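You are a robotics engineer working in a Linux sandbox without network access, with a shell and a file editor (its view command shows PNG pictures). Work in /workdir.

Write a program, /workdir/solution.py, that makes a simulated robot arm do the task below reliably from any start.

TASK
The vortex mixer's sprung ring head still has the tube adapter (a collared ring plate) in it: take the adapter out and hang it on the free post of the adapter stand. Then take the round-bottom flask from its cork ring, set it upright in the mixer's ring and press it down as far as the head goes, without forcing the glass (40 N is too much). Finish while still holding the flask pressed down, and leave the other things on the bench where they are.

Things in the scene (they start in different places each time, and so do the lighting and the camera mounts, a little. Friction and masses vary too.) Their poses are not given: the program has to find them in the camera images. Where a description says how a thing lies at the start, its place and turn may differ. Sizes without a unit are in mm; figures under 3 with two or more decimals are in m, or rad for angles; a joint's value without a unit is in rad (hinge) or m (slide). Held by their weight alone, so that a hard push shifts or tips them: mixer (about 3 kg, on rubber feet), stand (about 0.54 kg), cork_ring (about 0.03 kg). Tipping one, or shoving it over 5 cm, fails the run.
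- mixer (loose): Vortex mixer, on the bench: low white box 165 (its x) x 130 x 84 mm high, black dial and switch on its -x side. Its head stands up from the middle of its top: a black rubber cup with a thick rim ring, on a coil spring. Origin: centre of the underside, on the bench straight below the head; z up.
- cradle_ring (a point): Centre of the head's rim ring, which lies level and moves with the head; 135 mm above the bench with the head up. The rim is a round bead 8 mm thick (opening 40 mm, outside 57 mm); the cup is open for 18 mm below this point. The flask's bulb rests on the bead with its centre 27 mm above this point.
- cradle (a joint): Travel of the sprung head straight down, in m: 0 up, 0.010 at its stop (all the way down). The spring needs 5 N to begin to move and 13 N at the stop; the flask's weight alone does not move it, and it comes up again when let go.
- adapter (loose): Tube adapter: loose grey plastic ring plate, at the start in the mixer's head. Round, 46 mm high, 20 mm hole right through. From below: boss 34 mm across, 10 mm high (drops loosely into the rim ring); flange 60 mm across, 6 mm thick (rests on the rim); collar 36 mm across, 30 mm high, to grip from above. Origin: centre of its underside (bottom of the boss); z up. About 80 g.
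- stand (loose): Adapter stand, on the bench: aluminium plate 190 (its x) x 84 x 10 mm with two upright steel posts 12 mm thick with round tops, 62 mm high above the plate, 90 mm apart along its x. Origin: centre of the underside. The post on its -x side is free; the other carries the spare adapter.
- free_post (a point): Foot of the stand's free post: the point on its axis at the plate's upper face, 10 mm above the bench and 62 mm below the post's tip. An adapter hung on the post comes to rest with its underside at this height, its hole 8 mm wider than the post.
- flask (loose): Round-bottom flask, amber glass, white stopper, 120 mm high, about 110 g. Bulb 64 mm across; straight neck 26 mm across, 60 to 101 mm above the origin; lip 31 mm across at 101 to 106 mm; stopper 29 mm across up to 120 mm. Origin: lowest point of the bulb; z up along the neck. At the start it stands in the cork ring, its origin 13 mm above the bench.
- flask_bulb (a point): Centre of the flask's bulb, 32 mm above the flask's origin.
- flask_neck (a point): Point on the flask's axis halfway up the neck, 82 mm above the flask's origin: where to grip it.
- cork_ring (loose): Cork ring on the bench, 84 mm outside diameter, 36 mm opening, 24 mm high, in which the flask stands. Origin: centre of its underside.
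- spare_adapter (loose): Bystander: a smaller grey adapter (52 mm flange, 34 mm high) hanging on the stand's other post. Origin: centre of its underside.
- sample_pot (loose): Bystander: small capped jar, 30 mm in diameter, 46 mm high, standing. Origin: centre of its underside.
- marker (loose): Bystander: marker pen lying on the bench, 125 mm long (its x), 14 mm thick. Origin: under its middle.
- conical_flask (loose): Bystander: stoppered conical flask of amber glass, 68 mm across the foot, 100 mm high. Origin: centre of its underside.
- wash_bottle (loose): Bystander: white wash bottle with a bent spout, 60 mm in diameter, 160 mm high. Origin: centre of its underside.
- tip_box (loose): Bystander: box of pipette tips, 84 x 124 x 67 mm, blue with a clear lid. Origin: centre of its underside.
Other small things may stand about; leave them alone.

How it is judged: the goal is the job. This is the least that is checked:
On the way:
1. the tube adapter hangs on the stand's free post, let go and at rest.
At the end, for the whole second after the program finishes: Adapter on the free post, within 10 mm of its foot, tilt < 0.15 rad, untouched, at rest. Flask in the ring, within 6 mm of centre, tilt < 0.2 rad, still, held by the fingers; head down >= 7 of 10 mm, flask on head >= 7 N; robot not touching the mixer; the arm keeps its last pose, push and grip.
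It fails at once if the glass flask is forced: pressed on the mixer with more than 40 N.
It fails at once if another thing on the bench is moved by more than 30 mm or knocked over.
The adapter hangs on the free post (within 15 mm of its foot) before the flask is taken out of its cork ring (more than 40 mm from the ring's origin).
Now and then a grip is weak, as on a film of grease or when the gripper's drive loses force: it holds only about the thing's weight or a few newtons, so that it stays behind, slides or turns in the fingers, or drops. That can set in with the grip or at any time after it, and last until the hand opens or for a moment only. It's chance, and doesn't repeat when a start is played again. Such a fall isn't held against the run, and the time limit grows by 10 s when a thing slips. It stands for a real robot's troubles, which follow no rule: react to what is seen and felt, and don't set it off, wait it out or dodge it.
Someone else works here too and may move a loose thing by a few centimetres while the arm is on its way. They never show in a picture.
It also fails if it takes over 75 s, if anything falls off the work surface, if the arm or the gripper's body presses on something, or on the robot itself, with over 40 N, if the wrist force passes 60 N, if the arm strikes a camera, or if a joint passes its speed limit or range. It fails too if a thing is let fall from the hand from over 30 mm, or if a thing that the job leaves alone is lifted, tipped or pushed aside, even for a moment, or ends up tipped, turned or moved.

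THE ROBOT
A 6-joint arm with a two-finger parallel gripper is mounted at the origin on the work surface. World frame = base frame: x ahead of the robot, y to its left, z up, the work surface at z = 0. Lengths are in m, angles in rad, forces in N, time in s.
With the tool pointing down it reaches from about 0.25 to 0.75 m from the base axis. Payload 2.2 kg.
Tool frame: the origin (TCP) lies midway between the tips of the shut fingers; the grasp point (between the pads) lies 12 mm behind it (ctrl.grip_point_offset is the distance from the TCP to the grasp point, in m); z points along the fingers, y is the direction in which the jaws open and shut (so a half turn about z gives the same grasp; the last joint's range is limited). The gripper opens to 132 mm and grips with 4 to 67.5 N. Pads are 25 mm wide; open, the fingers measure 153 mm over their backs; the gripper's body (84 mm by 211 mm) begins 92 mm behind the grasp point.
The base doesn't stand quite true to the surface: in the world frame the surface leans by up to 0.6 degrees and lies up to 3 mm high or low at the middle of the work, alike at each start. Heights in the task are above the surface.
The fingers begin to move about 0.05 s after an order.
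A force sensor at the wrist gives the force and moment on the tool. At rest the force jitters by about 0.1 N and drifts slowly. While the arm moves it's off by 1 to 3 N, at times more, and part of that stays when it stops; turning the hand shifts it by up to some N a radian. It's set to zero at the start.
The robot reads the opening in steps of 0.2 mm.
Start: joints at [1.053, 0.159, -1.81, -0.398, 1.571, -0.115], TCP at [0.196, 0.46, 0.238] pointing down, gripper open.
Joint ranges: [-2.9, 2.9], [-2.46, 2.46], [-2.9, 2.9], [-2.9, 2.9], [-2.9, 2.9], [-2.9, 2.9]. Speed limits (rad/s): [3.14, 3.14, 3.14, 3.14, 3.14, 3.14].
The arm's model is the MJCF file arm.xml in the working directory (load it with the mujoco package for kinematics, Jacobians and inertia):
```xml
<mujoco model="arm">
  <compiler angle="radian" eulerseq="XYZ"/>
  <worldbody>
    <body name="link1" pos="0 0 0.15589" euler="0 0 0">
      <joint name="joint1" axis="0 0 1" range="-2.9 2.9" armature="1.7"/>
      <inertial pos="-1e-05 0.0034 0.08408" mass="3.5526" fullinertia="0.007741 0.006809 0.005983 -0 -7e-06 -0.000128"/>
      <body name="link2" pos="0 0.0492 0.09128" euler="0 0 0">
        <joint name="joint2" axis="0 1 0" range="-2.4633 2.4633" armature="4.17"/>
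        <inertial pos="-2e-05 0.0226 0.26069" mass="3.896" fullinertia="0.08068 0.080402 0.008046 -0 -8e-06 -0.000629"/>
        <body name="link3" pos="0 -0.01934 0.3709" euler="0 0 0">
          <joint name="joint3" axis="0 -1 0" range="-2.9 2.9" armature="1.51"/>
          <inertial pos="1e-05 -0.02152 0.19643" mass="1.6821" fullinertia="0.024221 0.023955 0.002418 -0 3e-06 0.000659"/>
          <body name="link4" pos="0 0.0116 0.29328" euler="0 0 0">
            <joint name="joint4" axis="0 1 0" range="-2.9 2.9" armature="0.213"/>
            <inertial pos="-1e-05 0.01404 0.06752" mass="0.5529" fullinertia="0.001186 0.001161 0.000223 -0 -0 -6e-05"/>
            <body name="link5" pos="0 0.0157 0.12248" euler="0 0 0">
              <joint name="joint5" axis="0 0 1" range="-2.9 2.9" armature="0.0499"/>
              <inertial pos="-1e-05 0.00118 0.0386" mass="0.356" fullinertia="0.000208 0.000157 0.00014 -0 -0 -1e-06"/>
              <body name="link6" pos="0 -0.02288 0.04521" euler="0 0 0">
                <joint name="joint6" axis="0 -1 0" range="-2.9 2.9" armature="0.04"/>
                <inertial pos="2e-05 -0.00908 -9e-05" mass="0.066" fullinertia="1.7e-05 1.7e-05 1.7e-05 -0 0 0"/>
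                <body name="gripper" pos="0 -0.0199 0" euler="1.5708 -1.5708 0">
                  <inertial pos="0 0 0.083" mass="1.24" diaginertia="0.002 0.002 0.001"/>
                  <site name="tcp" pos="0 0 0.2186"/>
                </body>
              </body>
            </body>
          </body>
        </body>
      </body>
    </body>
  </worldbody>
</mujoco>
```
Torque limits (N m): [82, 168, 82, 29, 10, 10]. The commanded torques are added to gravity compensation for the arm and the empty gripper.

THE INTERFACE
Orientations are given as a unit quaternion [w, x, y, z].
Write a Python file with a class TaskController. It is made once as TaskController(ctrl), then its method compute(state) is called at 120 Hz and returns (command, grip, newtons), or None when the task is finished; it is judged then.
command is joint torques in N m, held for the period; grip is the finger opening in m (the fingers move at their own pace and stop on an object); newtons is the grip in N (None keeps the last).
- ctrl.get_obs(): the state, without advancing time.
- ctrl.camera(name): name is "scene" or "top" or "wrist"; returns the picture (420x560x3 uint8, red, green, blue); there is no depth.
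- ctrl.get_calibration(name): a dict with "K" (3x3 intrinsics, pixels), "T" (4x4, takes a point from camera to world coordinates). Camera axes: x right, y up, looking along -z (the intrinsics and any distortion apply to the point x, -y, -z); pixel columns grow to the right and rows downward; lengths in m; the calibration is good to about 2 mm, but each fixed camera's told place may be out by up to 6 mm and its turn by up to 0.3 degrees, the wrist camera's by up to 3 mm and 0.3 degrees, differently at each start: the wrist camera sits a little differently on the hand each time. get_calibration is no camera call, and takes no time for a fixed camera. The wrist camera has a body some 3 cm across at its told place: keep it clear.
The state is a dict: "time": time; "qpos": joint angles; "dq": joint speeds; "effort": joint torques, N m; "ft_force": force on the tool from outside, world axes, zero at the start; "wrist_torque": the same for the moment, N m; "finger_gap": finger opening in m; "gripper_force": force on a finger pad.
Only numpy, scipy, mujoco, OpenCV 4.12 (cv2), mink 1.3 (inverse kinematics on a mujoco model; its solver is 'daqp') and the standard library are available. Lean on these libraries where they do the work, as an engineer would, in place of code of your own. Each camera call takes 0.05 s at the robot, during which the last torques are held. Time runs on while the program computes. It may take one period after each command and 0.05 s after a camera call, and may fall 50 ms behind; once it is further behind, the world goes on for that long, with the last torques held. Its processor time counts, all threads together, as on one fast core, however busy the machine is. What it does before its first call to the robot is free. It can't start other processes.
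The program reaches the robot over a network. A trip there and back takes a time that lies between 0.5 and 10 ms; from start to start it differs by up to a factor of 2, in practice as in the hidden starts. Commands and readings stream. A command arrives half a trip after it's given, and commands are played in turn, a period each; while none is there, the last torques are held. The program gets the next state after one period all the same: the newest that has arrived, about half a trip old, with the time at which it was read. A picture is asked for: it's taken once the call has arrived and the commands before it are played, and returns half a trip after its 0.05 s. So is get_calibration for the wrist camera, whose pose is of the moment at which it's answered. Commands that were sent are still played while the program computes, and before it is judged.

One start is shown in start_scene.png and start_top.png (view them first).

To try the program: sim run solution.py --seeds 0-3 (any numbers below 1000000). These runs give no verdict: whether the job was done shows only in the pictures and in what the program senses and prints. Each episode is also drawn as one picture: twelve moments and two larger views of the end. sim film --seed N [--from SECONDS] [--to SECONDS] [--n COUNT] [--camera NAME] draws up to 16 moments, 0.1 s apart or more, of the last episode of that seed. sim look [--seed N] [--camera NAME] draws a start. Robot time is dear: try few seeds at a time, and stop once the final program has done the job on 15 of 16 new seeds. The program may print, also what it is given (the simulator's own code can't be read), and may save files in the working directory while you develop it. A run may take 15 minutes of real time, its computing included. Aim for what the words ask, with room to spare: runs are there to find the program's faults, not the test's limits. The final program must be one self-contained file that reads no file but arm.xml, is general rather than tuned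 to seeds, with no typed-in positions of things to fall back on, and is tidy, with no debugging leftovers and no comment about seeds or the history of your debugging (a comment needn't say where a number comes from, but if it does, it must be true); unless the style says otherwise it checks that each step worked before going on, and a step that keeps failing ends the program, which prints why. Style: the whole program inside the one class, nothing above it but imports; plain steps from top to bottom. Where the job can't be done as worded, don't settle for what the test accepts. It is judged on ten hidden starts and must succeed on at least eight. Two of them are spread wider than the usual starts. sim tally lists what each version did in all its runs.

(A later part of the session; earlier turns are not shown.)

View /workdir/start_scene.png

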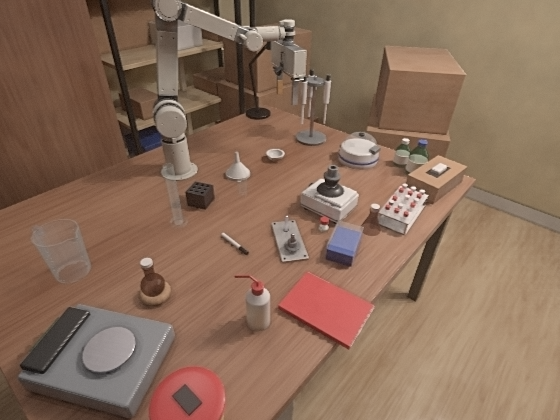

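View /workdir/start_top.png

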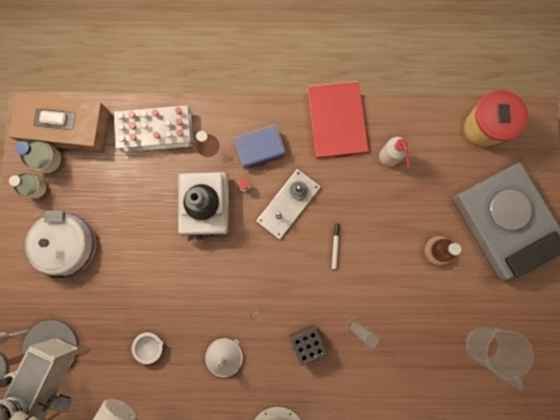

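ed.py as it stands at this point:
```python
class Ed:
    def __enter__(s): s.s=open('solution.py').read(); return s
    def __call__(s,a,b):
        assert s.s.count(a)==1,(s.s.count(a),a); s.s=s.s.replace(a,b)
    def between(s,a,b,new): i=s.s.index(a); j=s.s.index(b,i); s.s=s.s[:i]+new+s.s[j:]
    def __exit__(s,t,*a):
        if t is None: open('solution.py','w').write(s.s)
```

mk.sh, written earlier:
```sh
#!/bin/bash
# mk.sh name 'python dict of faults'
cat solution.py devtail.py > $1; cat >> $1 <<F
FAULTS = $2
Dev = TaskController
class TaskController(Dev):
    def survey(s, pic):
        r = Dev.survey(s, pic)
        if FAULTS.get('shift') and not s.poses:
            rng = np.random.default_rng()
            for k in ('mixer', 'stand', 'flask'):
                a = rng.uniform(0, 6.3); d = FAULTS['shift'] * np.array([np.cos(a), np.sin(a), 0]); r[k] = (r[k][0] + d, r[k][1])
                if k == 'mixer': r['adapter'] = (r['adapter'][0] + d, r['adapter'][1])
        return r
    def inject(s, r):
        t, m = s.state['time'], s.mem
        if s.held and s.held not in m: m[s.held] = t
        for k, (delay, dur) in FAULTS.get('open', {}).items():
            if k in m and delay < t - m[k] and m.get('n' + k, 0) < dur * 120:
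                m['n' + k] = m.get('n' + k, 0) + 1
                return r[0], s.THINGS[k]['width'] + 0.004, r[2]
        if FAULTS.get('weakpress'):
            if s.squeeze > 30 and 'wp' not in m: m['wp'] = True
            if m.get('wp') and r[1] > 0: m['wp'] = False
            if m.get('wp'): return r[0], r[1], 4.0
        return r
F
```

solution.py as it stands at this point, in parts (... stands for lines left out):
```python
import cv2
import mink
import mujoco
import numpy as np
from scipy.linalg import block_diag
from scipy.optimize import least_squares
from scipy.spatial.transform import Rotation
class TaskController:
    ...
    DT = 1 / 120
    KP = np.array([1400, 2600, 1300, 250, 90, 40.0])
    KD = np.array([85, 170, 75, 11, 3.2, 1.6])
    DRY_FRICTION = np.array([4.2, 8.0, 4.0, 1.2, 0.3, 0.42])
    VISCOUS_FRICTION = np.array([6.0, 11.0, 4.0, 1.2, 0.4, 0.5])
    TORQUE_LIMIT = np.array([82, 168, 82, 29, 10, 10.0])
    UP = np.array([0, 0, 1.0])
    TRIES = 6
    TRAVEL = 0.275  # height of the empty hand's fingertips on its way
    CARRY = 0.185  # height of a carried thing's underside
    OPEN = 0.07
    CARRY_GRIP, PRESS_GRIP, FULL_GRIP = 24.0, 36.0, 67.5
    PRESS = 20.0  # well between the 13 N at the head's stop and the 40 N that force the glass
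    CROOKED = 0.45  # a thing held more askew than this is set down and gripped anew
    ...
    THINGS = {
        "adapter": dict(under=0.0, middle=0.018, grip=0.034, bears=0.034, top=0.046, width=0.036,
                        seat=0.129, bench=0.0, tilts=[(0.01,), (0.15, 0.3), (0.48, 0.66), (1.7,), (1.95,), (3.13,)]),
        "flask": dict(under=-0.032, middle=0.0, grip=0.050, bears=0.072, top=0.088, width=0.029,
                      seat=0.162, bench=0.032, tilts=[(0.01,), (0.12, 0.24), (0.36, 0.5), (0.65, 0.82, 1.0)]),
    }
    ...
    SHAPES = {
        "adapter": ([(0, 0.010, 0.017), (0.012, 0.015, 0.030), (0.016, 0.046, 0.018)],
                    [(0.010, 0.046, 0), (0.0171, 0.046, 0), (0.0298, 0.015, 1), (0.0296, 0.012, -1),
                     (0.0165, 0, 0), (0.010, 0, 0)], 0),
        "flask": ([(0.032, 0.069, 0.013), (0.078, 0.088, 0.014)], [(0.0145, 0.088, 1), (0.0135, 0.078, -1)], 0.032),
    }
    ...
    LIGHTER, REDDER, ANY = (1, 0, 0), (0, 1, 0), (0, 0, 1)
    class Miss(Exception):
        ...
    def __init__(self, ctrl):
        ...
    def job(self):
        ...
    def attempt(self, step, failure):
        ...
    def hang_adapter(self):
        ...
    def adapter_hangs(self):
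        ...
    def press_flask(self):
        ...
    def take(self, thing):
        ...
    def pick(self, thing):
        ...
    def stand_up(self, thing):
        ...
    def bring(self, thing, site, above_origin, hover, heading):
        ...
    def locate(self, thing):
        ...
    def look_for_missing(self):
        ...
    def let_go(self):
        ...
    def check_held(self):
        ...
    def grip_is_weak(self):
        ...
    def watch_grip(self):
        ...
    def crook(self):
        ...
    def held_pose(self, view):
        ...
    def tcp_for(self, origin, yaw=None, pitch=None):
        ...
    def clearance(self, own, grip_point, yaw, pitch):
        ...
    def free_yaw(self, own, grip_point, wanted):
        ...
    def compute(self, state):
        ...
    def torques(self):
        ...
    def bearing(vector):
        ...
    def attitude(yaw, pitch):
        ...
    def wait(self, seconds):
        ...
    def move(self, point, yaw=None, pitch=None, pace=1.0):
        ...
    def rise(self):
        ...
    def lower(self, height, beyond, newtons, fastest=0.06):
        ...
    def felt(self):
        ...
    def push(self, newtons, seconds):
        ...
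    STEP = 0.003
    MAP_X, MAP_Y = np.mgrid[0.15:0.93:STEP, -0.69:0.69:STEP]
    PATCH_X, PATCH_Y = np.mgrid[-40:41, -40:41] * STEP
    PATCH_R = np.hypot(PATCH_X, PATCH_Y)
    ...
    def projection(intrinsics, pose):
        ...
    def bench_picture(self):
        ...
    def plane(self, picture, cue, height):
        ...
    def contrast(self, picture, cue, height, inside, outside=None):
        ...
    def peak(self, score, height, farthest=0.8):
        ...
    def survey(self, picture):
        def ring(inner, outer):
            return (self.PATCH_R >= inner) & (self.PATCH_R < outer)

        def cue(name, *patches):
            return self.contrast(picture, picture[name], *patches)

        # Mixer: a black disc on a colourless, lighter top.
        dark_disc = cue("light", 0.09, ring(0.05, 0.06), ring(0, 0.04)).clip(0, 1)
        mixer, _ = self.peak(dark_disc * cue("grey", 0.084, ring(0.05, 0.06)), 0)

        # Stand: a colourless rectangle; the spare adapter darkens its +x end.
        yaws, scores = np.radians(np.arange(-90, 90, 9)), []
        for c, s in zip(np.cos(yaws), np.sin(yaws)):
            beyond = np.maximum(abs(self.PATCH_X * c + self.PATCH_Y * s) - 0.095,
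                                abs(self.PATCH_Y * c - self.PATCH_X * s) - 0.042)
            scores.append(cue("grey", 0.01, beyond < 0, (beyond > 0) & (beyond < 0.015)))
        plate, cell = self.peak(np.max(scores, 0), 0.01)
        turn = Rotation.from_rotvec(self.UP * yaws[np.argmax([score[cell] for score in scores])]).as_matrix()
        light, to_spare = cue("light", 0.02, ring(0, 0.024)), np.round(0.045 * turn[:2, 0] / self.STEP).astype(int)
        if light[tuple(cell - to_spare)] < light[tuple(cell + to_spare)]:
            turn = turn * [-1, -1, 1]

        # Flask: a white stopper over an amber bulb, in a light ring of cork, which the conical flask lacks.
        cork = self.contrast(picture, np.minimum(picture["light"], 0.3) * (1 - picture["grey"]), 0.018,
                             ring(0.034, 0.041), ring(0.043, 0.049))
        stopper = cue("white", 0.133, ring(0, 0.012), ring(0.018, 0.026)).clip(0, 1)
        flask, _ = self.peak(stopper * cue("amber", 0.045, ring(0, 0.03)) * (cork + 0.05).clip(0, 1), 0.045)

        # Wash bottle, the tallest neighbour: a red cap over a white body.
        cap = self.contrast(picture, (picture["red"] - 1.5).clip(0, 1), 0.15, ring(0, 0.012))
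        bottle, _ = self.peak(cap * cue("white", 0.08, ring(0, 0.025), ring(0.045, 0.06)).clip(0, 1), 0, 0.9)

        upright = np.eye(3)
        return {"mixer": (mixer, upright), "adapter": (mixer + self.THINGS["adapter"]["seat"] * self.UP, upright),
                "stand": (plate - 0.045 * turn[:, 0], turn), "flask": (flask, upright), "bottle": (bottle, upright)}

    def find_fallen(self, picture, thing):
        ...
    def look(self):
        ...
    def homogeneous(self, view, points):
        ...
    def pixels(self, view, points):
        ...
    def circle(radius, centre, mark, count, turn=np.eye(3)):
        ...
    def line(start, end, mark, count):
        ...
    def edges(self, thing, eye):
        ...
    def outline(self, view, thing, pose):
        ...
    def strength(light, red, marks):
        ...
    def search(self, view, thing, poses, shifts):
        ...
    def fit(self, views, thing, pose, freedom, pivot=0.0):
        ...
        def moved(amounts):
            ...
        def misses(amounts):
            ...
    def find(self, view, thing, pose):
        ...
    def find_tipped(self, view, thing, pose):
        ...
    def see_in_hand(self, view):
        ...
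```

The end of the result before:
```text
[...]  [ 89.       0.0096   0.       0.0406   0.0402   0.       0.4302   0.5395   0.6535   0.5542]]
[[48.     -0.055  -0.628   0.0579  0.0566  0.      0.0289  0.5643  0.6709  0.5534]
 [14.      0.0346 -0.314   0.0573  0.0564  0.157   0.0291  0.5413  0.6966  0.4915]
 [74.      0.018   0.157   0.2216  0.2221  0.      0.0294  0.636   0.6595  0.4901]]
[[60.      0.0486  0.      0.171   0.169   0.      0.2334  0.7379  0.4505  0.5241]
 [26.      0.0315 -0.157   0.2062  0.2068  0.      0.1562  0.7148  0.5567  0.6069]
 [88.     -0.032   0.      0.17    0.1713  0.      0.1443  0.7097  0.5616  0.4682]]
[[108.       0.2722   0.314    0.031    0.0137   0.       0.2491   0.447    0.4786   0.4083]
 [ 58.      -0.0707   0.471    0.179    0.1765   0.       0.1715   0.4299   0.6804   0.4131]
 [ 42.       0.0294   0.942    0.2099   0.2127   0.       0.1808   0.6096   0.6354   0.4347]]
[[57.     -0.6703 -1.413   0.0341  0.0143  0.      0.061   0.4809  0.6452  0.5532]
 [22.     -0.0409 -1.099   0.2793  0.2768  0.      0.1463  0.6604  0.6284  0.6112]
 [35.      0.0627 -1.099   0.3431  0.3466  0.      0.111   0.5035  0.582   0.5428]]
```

```bash
cd /workdir; python - <<'E'
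from ed import Ed
with Ed() as rep:
    rep('''        if light[tuple(cell - to_spare)] < light[tuple(cell + to_spare)]:
''','''        backwards = light[tuple(cell - to_spare)] < light[tuple(cell + to_spare)]
        if "stand" in self.poses:  # by now both posts may carry an adapter
            backwards = turn[:, 0] @ self.poses["stand"][1][:, 0] < 0
        if backwards:
''')
E
./mk.sh dev_a.py "dict(open={'adapter': (1.55, 0.1)})"; ./mk.sh dev_b.py "dict(shift=0.04, weakpress=True)"; sim run dev_b.py --seeds 57,60,108 > log5.txt; grep -v "inhand\|find [a-z]* .*\] $" log5.txt; sim run dev_a.py --seeds 22,39 | tee log6.txt
```

```text
seed 57: ran (47.41 s, 1.51 s of it while the program computed)
  peaks (forces smoothed over 0.04 s; joint_speed as a share of its limit): {'wrist_N': 21.95, 'joint_speed': 0.56}
  printed:
     . 2.5 #1 find adapter [0.473  0.0938 0.129 ] [-0.0047  0.0075  1.    ] [0.86] MOVED
     . 5.5 #3 located adapter [0.4722 0.0925 0.1317] [-0.0051  0.0059  1.    ] [-0.0019  0.      0.    ]
     . 6.9 #4 lower False 0.0004 [-0.3167 -0.0663  0.1421]
     . 7.4 #4 WEAK adapter 14.7565 67.5
     . 8.4 #5 lower False 0.0006 [-0.3442 -0.024   1.8473]
     . 8.4 #5 weak over None 10.1959 67.5
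    At 8.7 s: the adapter slips in the fingers.
     . 10.9 #7 located adapter [0.4717 0.0921 0.1315] [-0.0035  0.0063  1.    ] [-0.0019  0.      0.    ]
     . 12.4 #8 lower False 0.0005 [ 0.1909  0.0763 -0.0402]
     . 14.8 #10 find stand [0.498  0.2422 0.0128] [0. 0. 1.] [0.86] MOVED
     . 17.8 #11 lower True 0.0002 [-0.7531 -0.3843  4.2218]
     . 21.5 #13 find flask [ 0.5506 -0.3258  0.045 ] [ 0.0046 -0.0016  1.    ] [0.92] MOVED
     . 22.2 #14 located flask [ 0.5502 -0.3254  0.0434] [ 0.0055 -0.0024  1.    ] [-0.0019  0.      0.    ]
     . 24.2 #15 lower False 0.0007 [-0.1737 -0.05    0.0188]
     . 24.7 #15 WEAK flask 17.2699 67.5
     . 25.7 #16 lower False 0.0008 [0.1576 0.3779 1.5139]
     . 25.7 #16 weak over None 12.6595 67.5
    At 26.0 s: the flask slips in the fingers.
     . 28.4 #18 located flask [ 0.5503 -0.3255  0.0446] [0.0152 0.0049 0.9999] [-0.0019  0.      0.    ]
     . 30.5 #19 lower False 0.0007 [-0.0237  0.307   0.1737]
     . 34.4 #22 WEAK flask 3.8232 67.5
     . 36.1 #22 lower False -0.0137 [-0.7731  1.3476  8.3628]
     . 36.5 #22 weak over None 4.0 67.5
    At 36.8 s: the flask slid in the fingers before the head was down.
     . 38.8 #24 located flask [0.4712 0.0924 0.1653] [-0.025   0.0249  0.9994] [-0.0019  0.      0.    ]
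     . 41.4 #25 lower False 0.0005 [ 0.1321 -0.0419  0.1735]
     . 45.2 #28 lower True -0.0103 [-3.7102 -0.1222 15.8161]
    Done: the adapter hangs on its post and the flask is pressed down.
    /workdir/data/run_1799222174397696729.pkl F [-4.5851 -0.076  22.465 ]
seed 60: ran (37.02 s, 1.09 s of it while the program computed)
  peaks (forces smoothed over 0.04 s; joint_speed as a share of its limit): {'wrist_N': 19.39, 'joint_speed': 0.57}
  printed:
     . 2.7 #1 find adapter [0.6335 0.3316 0.129 ] [-0.0037 -0.0105  0.9999] [0.96] MOVED
     . 5.5 #3 located adapter [0.6303 0.3302 0.1299] [-0.0098 -0.0126  0.9999] [-0.0028 -0.0026  0.    ]
     . 7.0 #4 lower False 0.0008 [ 0.0993 -0.0973  0.1056]
     . 10.9 #6 find stand [ 0.3839 -0.3757  0.0084] [0. 0. 1.] [0.67] MOVED
     . 13.9 #7 lower True 0.0022 [-0.8306  1.2507  4.4403]
     . 17.3 #9 find flask [ 0.4325 -0.0391  0.045 ] [0.0042 0.0017 1.    ] [0.95] MOVED
     . 18.2 #10 located flask [ 0.4321 -0.039   0.0439] [ 0.0099 -0.0013  0.9999] [-0.0028 -0.0026  0.    ]
     . 20.2 #11 lower False 0.0004 [0.0699 0.0216 0.385 ]
     . 24.1 #14 WEAK flask 3.828 67.5
     . 25.9 #14 lower False -0.013 [-1.6543  1.3638 10.3653]
     . 26.4 #14 weak over None 4.0 67.5
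    At 26.7 s: the flask slid in the fingers before the head was down.
     . 28.8 #16 located flask [0.6294 0.3303 0.1616] [-0.0393  0.0159  0.9991] [-0.0028 -0.0026  0.    ]
     . 30.9 #17 lower False 0.0009 [-0.0045  0.0603 -0.1695]
     . 34.8 #20 lower True -0.0111 [-3.5277 -1.0271 15.686 ]
    Done: the adapter hangs on its post and the flask is pressed down.
    /workdir/data/run_1799222174428763699.pkl F [-3.8236 -1.0927 21.3179]
seed 108: ran (35.48 s, 0.78 s of it while the program computed)
  peaks (forces smoothed over 0.04 s; joint_speed as a share of its limit): {'wrist_N': 21.91, 'joint_speed': 0.57}
  printed:
     . 3.4 #1 find adapter [ 0.4213 -0.216   0.129 ] [0.0133 0.0026 0.9999] [0.96] MOVED
     . 6.3 #3 located adapter [ 0.423  -0.2155  0.1283] [0.0091 0.0044 0.9999] [ 0.0016 -0.0002  0.    ]
     . 7.8 #4 lower False 0.0004 [ 0.0468 -0.2256  0.1143]
     . 10.4 #6 find stand [0.4219 0.0405 0.0091] [0. 0. 1.] [0.96] MOVED
     . 13.5 #7 lower True 0.0013 [-1.5949 -0.4518  4.0583]
     . 16.5 #9 find flask [0.451  0.1796 0.045 ] [ 0.0048 -0.0038  1.    ] [0.99] MOVED
     . 17.4 #10 located flask [0.4506 0.1798 0.0427] [ 0.0106 -0.0017  0.9999] [ 0.0016 -0.0002  0.    ]
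     . 19.4 #11 lower False 0.0004 [-0.0459 -0.1302 -0.3222]
     . 23.2 #14 WEAK flask 3.8266 67.5
     . 25.0 #14 lower False -0.0137 [-1.6112 -0.1192  9.727 ]
     . 25.4 #14 weak over None 4.0022 67.5
    At 25.7 s: the flask slid in the fingers before the head was down.
     . 27.7 #16 located flask [ 0.4239 -0.2164  0.1608] [-0.0244  0.003   0.9997] [ 0.0016 -0.0002  0.    ]
     . 29.4 #17 lower False 0.0005 [-0.046  -0.1054  0.212 ]
     . 33.2 #20 lower True -0.0103 [-3.2348  1.9187 15.8823]
    Done: the adapter hangs on its post and the flask is pressed down.
    /workdir/data/run_1799222173943624513.pkl F [-4.1129  2.0975 22.6684]
seed 57 drawn, picture: /workdir/pics/film_21_57.png
seed 60 drawn, picture: /workdir/pics/film_21_60.png
seed 108 drawn, picture: /workdir/pics/film_21_108.png
3 run
seed 22: ran (78.03 s, 3.94 s of it while the program computed)
  peaks (forces smoothed over 0.04 s; joint_speed as a share of its limit): {'wrist_N': 22.92, 'joint_speed': 0.57}
  printed:
     . 3.7 #1 find adapter [ 0.5893 -0.3008  0.129 ] [0.0081 0.0075 0.9999] [0.91] 
     . 5.5 #2 find adapter [ 0.5886 -0.3002  0.129 ] [0.0139 0.0093 0.9999] [0.87] 
     . 6.6 #3 find adapter [ 0.5892 -0.3015  0.129 ] [0.0015 0.0168 0.9999] [0.8] 
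     . 6.6 #3 located adapter [ 0.5894 -0.3003  0.1282] [0.0091 0.0094 0.9999] [ 0.0003 -0.0007  0.    ]
     . 6.9 #4 find adapter [ 0.5898 -0.3007  0.1282] [-0.0052  0.0134  0.9999] [0.81] 
     . 8.1 #4 lower False 0.0007 [-0.3238  0.0363  0.2909]
     . 8.9 #5 inhand [-0.0003  0.0004  0.0231] 0.0035 [0.7, 0.7]
     . 10.1 #5 WEAK adapter 2.5151 67.5
     . 10.3 #5 weak over None 0.0 24.0
    At 11.4 s: the thing has dropped from the fingers.
     . 13.3 #7 fallen [0.558 0.189 0.   ]
     . 15.0 #8 find adapter [0.547  0.2097 0.0252] [ 0.4001 -0.835  -0.3778] [0.25, 0.24, 0.21, 0.32, 0.34, 0.33, 0.26, 0.45, 0.55, 0.46, 0.23] MOVED
     . 16.3 #9 find adapter [0.5455 0.2098 0.0258] [ 0.3966 -0.826  -0.4005] [0.61] 
     . 16.3 #9 located adapter [0.5463 0.2097 0.0292] [ 0.4025 -0.8266 -0.3934] [ 0.0003 -0.0007  0.    ]
     . 18.7 #10 find adapter [0.5446 0.2143 0.0293] [ 0.3902 -0.8307 -0.3972] [0.56] 
    At 18.7 s: the adapter has moved.
     . 22.0 #11 find adapter [0.5476 0.2106 0.0278] [ 0.3792 -0.8581 -0.3462] [0.43, 0.21, 0.24, 0.25, 0.31, 0.3, 0.34, 0.43, 0.45, 0.4, 0.2] 
     . 23.2 #12 find adapter [0.5449 0.2097 0.0234] [ 0.4027 -0.8274 -0.3915] [0.49, 0.19, 0.19, 0.25, 0.26, 0.23, 0.26, 0.34, 0.61, 0.57, 0.16] 
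     . 23.2 #12 located adapter [0.5463 0.2097 0.029 ] [ 0.4037 -0.8262 -0.3929] [ 0.0003 -0.0007  0.    ]
     . 26.1 #13 find adapter [0.5453 0.213  0.0312] [ 0.3875 -0.8351 -0.3904] [0.54, 0.2, 0.27, 0.28, 0.36, 0.35, 0.38, 0.28, 0.6, 0.59, 0.27] 
    At 26.1 s: the adapter has moved.
     . 30.0 #14 find adapter [0.5468 0.2097 0.0309] [ 0.4026 -0.8338 -0.3777] [0.54, 0.15, 0.31, 0.31, 0.33, 0.23, 0.37, 0.3, 0.55, 0.38, 0.22] 
     . 31.3 #15 find adapter [0.5464 0.2098 0.0314] [ 0.4005 -0.8261 -0.3965] [0.58] 
     . 31.3 #15 located adapter [0.5464 0.2097 0.0302] [ 0.4005 -0.8257 -0.3972] [ 0.0003 -0.0007  0.    ]
     . 33.7 #16 find adapter [0.5449 0.2134 0.0304] [ 0.3914 -0.8377 -0.381 ] [0.51, 0.16, 0.27, 0.3, 0.31, 0.33, 0.23, 0.55, 0.57, 0.58, 0.27] 
     . 35.4 #16 lower False 0.0004 [0.2161 0.0002 0.0038]
     . 36.3 #17 inhand [-0.0363  0.0001 -0.0139] 1.5432 [0.19, 0.3]
     . 38.7 #18 inhand [-0.0363  0.0002 -0.0152] 1.5604 [0.53, 0.53]
     . 38.7 #18 find mixer [ 0.5869 -0.3011 -0.0008] [0. 0. 1.] [0.47] 
     . 39.0 #19 inhand [-0.0363  0.0001 -0.0156] 1.5657 [0.5, 0.5]
     . 39.0 #19 find mixer [ 0.5868 -0.3012 -0.0008] [0. 0. 1.] [0.44] 
     . 41.7 #19 lower True 0.0124 [1.055  1.9423 3.095 ]
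     . 46.1 #20 find adapter [ 0.5888 -0.3006  0.1282] [0.0114 0.0089 0.9999] [0.91] 
     . 47.0 #21 find adapter [ 0.5891 -0.3012  0.1282] [-0.0018  0.0152  0.9999] [0.81] 
     . 47.0 #21 located adapter [ 0.5889 -0.3009  0.128 ] [0.0032 0.0124 0.9999] [ 0.0003 -0.0007  0.    ]
     . 47.3 #22 find adapter [ 0.5892 -0.3013  0.128 ] [-0.0055  0.0178  0.9998] [0.81] 
     . 48.5 #22 lower False 0.0007 [0.105  0.0202 0.0968]
     . 49.3 #23 inhand [-0.0002  0.0004  0.023 ] 0.003 [0.69, 0.69]
     . 51.8 #24 inhand [-0.0007  0.0003  0.0233] 0.0172 [0.52, 0.56]
     . 51.8 #24 find stand [0.5022 0.3371 0.0106] [0. 0. 1.] [0.76] 
     . 52.7 #25 inhand [-0.0009  0.0004  0.0231] 0.0215 [0.52, 0.52]
     . 52.7 #25 find stand [0.5019 0.3373 0.0097] [0. 0. 1.] [0.7] 
     . 54.8 #25 lower True 0.0003 [-0.8116 -0.8382  4.6364]
     . 55.9 #26 find stand [0.5021 0.3374 0.009 ] [0. 0. 1.] [0.94] 
     . 58.2 #27 find flask [ 0.623  -0.035   0.0451] [-0.036   0.0736  0.9966] [0.96] 
     . 59.0 #28 find flask [ 0.6225 -0.0348  0.0451] [-0.0207  0.0675  0.9975] [0.8] 
     . 59.0 #28 located flask [ 0.6226 -0.0349  0.0421] [-0.0326  0.0723  0.9968] [ 0.0003 -0.0007  0.    ]
     . 60.5 #29 find flask [ 0.6224 -0.0344  0.0421] [-0.0292  0.0668  0.9973] [0.87] 
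     . 61.9 #29 lower False 0.0006 [ 0.0794 -0.1259 -0.1753]
     . 62.7 #30 inhand [-0.0016  0.0002  0.0382] 0.0188 [0.69, 0.69]
     . 65.0 #31 inhand [0.0005 0.     0.0395] -0.0116 [0.59, 0.59]
     . 65.0 #31 find mixer [ 0.5896 -0.3004 -0.001 ] [0. 0. 1.] [0.69] 
     . 65.6 #32 inhand [0.001  0.0002 0.0395] -0.018 [0.63, 0.63]
     . 65.6 #32 find mixer [ 0.5895 -0.3004 -0.001 ] [0. 0. 1.] [0.7] 
     . 67.5 #32 lower False -0.0133 [0.4994 1.7473 7.9996]
    At 68.1 s: the flask slid in the fingers before the head was down.
     . 69.4 #33 find flask [ 0.5892 -0.3     0.161 ] [-0.0024  0.0371  0.9993] [0.92] 
     . 70.2 #34 find flask [ 0.5891 -0.3001  0.161 ] [0.0045 0.0282 0.9996] [0.73] 
     . 70.2 #34 located flask [ 0.5892 -0.2998  0.1599] [-0.0014  0.0328  0.9995] [ 0.0003 -0.0007  0.    ]
     . 70.4 #35 find flask [ 0.5889 -0.2998  0.1599] [0.0035 0.0263 0.9996] [0.79] 
     . 71.8 #35 lower False 0.0007 [-0.0205  0.0043  0.4449]
     . 72.7 #36 inhand [0.0009 0.0021 0.0386] -0.0174 [0.59, 0.62]
     . 73.4 #37 inhand [0.0003 0.0018 0.0385] -0.0088 [0.56, 0.56]
     . 73.4 #37 find mixer [ 0.5896 -0.3003 -0.001 ] [0. 0. 1.] [0.73] 
     . 74.0 #38 inhand [0.0006 0.002  0.0386] -0.0137 [0.62, 0.62]
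     . 74.0 #38 find mixer [ 0.5895 -0.3003 -0.001 ] [0. 0. 1.] [0.69] 
     . 75.8 #38 lower True -0.0105 [-2.6605  2.5754 15.5814]
     . 76.5 #39 inhand [-0.0007  0.0022  0.0381] 0.0041 [0.61, 0.61]
     . 76.5 #39 find mixer [ 0.5897 -0.3005 -0.001 ] [0. 0. 1.] [0.7] 
    Done: the adapter hangs on its post and the flask is pressed down.
    /workdir/data/run_1799222399044233276.pkl F [-2.9173  2.6874 20.4891]
seed 39: stopped at 38.48 s: the arm or the gripper's body pressed on something with over 40 N (arm upper on heating_block_near7_c1) (38.48 s, 1.37 s of it while the program computed)
  peaks (forces smoothed over 0.04 s; joint_speed as a share of its limit): {'wrist_N': 6.24, 'joint_speed': 0.93}
  printed:
     . 2.5 #1 find adapter [0.59  0.319 0.129] [ 0.0126 -0.0039  0.9999] [0.92] 
     . 4.3 #2 find adapter [0.5892 0.3173 0.129 ] [ 0.0121 -0.0168  0.9998] [0.88] 
     . 5.3 #3 find adapter [0.5906 0.3178 0.129 ] [-0.0064 -0.0019  1.    ] [0.81] 
     . 5.3 #3 located adapter [0.5885 0.3187 0.1293] [ 0.0063 -0.0092  0.9999] [-0.0011 -0.0014  0.    ]
     . 5.7 #4 find adapter [0.5889 0.3185 0.1293] [-0.0045 -0.008   1.    ] [0.83] 
     . 6.9 #4 lower False 0.0008 [-0.1201  0.2969  0.2885]
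     . 7.7 #5 inhand [-0.0004  0.0003  0.0237] 0.0076 [0.67, 0.69]
     . 8.9 #5 WEAK adapter 2.626 67.5
     . 9.1 #5 weak over None 0.0 24.0
    At 10.2 s: the thing has dropped from the fingers.
     . 13.7 #7 fallen [0.654 0.072 0.   ]
     . 15.7 #8 find adapter [0.6568 0.0529 0.0243] [-0.1897  0.9206 -0.3415] [0.25, 0.23, 0.23, 0.31, 0.31, 0.32, 0.47, 0.43, 0.64, 0.61, 0.25] MOVED
     . 17.0 #9 find adapter [0.6554 0.0527 0.0244] [-0.1922  0.9187 -0.345 ] [0.67] 
     . 17.0 #9 located adapter [0.6565 0.0528 0.0284] [-0.1919  0.9209 -0.3393] [-0.0011 -0.0014  0.    ]
     . 19.4 #10 find adapter [0.6573 0.0524 0.0286] [-0.1858  0.9202 -0.3446] [0.69] 
     . 20.6 #10 lower False 0.0006 [ 0.095  -0.0516 -0.3422]
     . 21.4 #11 inhand [ 0.036   0.0001 -0.0121] -1.5129 [0.43, 0.57]
     . 23.5 #12 inhand [ 0.036   0.0002 -0.0116] -1.5235 [0.58, 0.56]
     . 23.5 #12 find mixer [0.5885 0.3182 0.0003] [0. 0. 1.] [0.75] 
     . 23.8 #13 inhand [ 0.036   0.0002 -0.0116] -1.5263 [0.59, 0.59]
     . 23.8 #13 find mixer [0.5885 0.3182 0.0003] [0. 0. 1.] [0.73] 
     . 26.5 #13 lower True 0.0109 [-0.8812 -1.2819  3.0212]
     . 31.1 #14 find adapter [0.5892 0.3198 0.1293] [ 0.0169 -0.0089  0.9998] [0.9] 
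     . 31.9 #15 find adapter [0.5899 0.3198 0.1293] [-0.0018 -0.0132  0.9999] [0.75] 
     . 31.9 #15 located adapter [0.5895 0.3198 0.1294] [ 0.0076 -0.0118  0.9999] [-0.0011 -0.0014  0.    ]
     . 32.2 #16 find adapter [0.5899 0.3197 0.1294] [-0.0023 -0.0068  1.    ] [0.82] 
     . 33.4 #16 lower False 0.0001 [ 0.2738  0.173  -0.1435]
     . 34.2 #17 inhand [ 0.0003 -0.      0.0233] -0.003 [0.63, 0.63]
     . 36.7 #18 inhand [-0.0003  0.0005  0.0232] 0.0133 [0.68, 0.68]
     . 36.7 #18 find stand [ 0.5139 -0.3282  0.0079] [0. 0. 1.] [0.7] 
     . 37.6 #19 inhand [-0.0005  0.0003  0.0233] 0.0195 [0.59, 0.59]
     . 37.6 #19 find stand [ 0.5141 -0.3282  0.0061] [0. 0. 1.] [0.67] 
seed 22 drawn, picture: /workdir/pics/film_23_22.png
seed 39 drawn, picture: /workdir/pics/film_23_39.png
2 run
```

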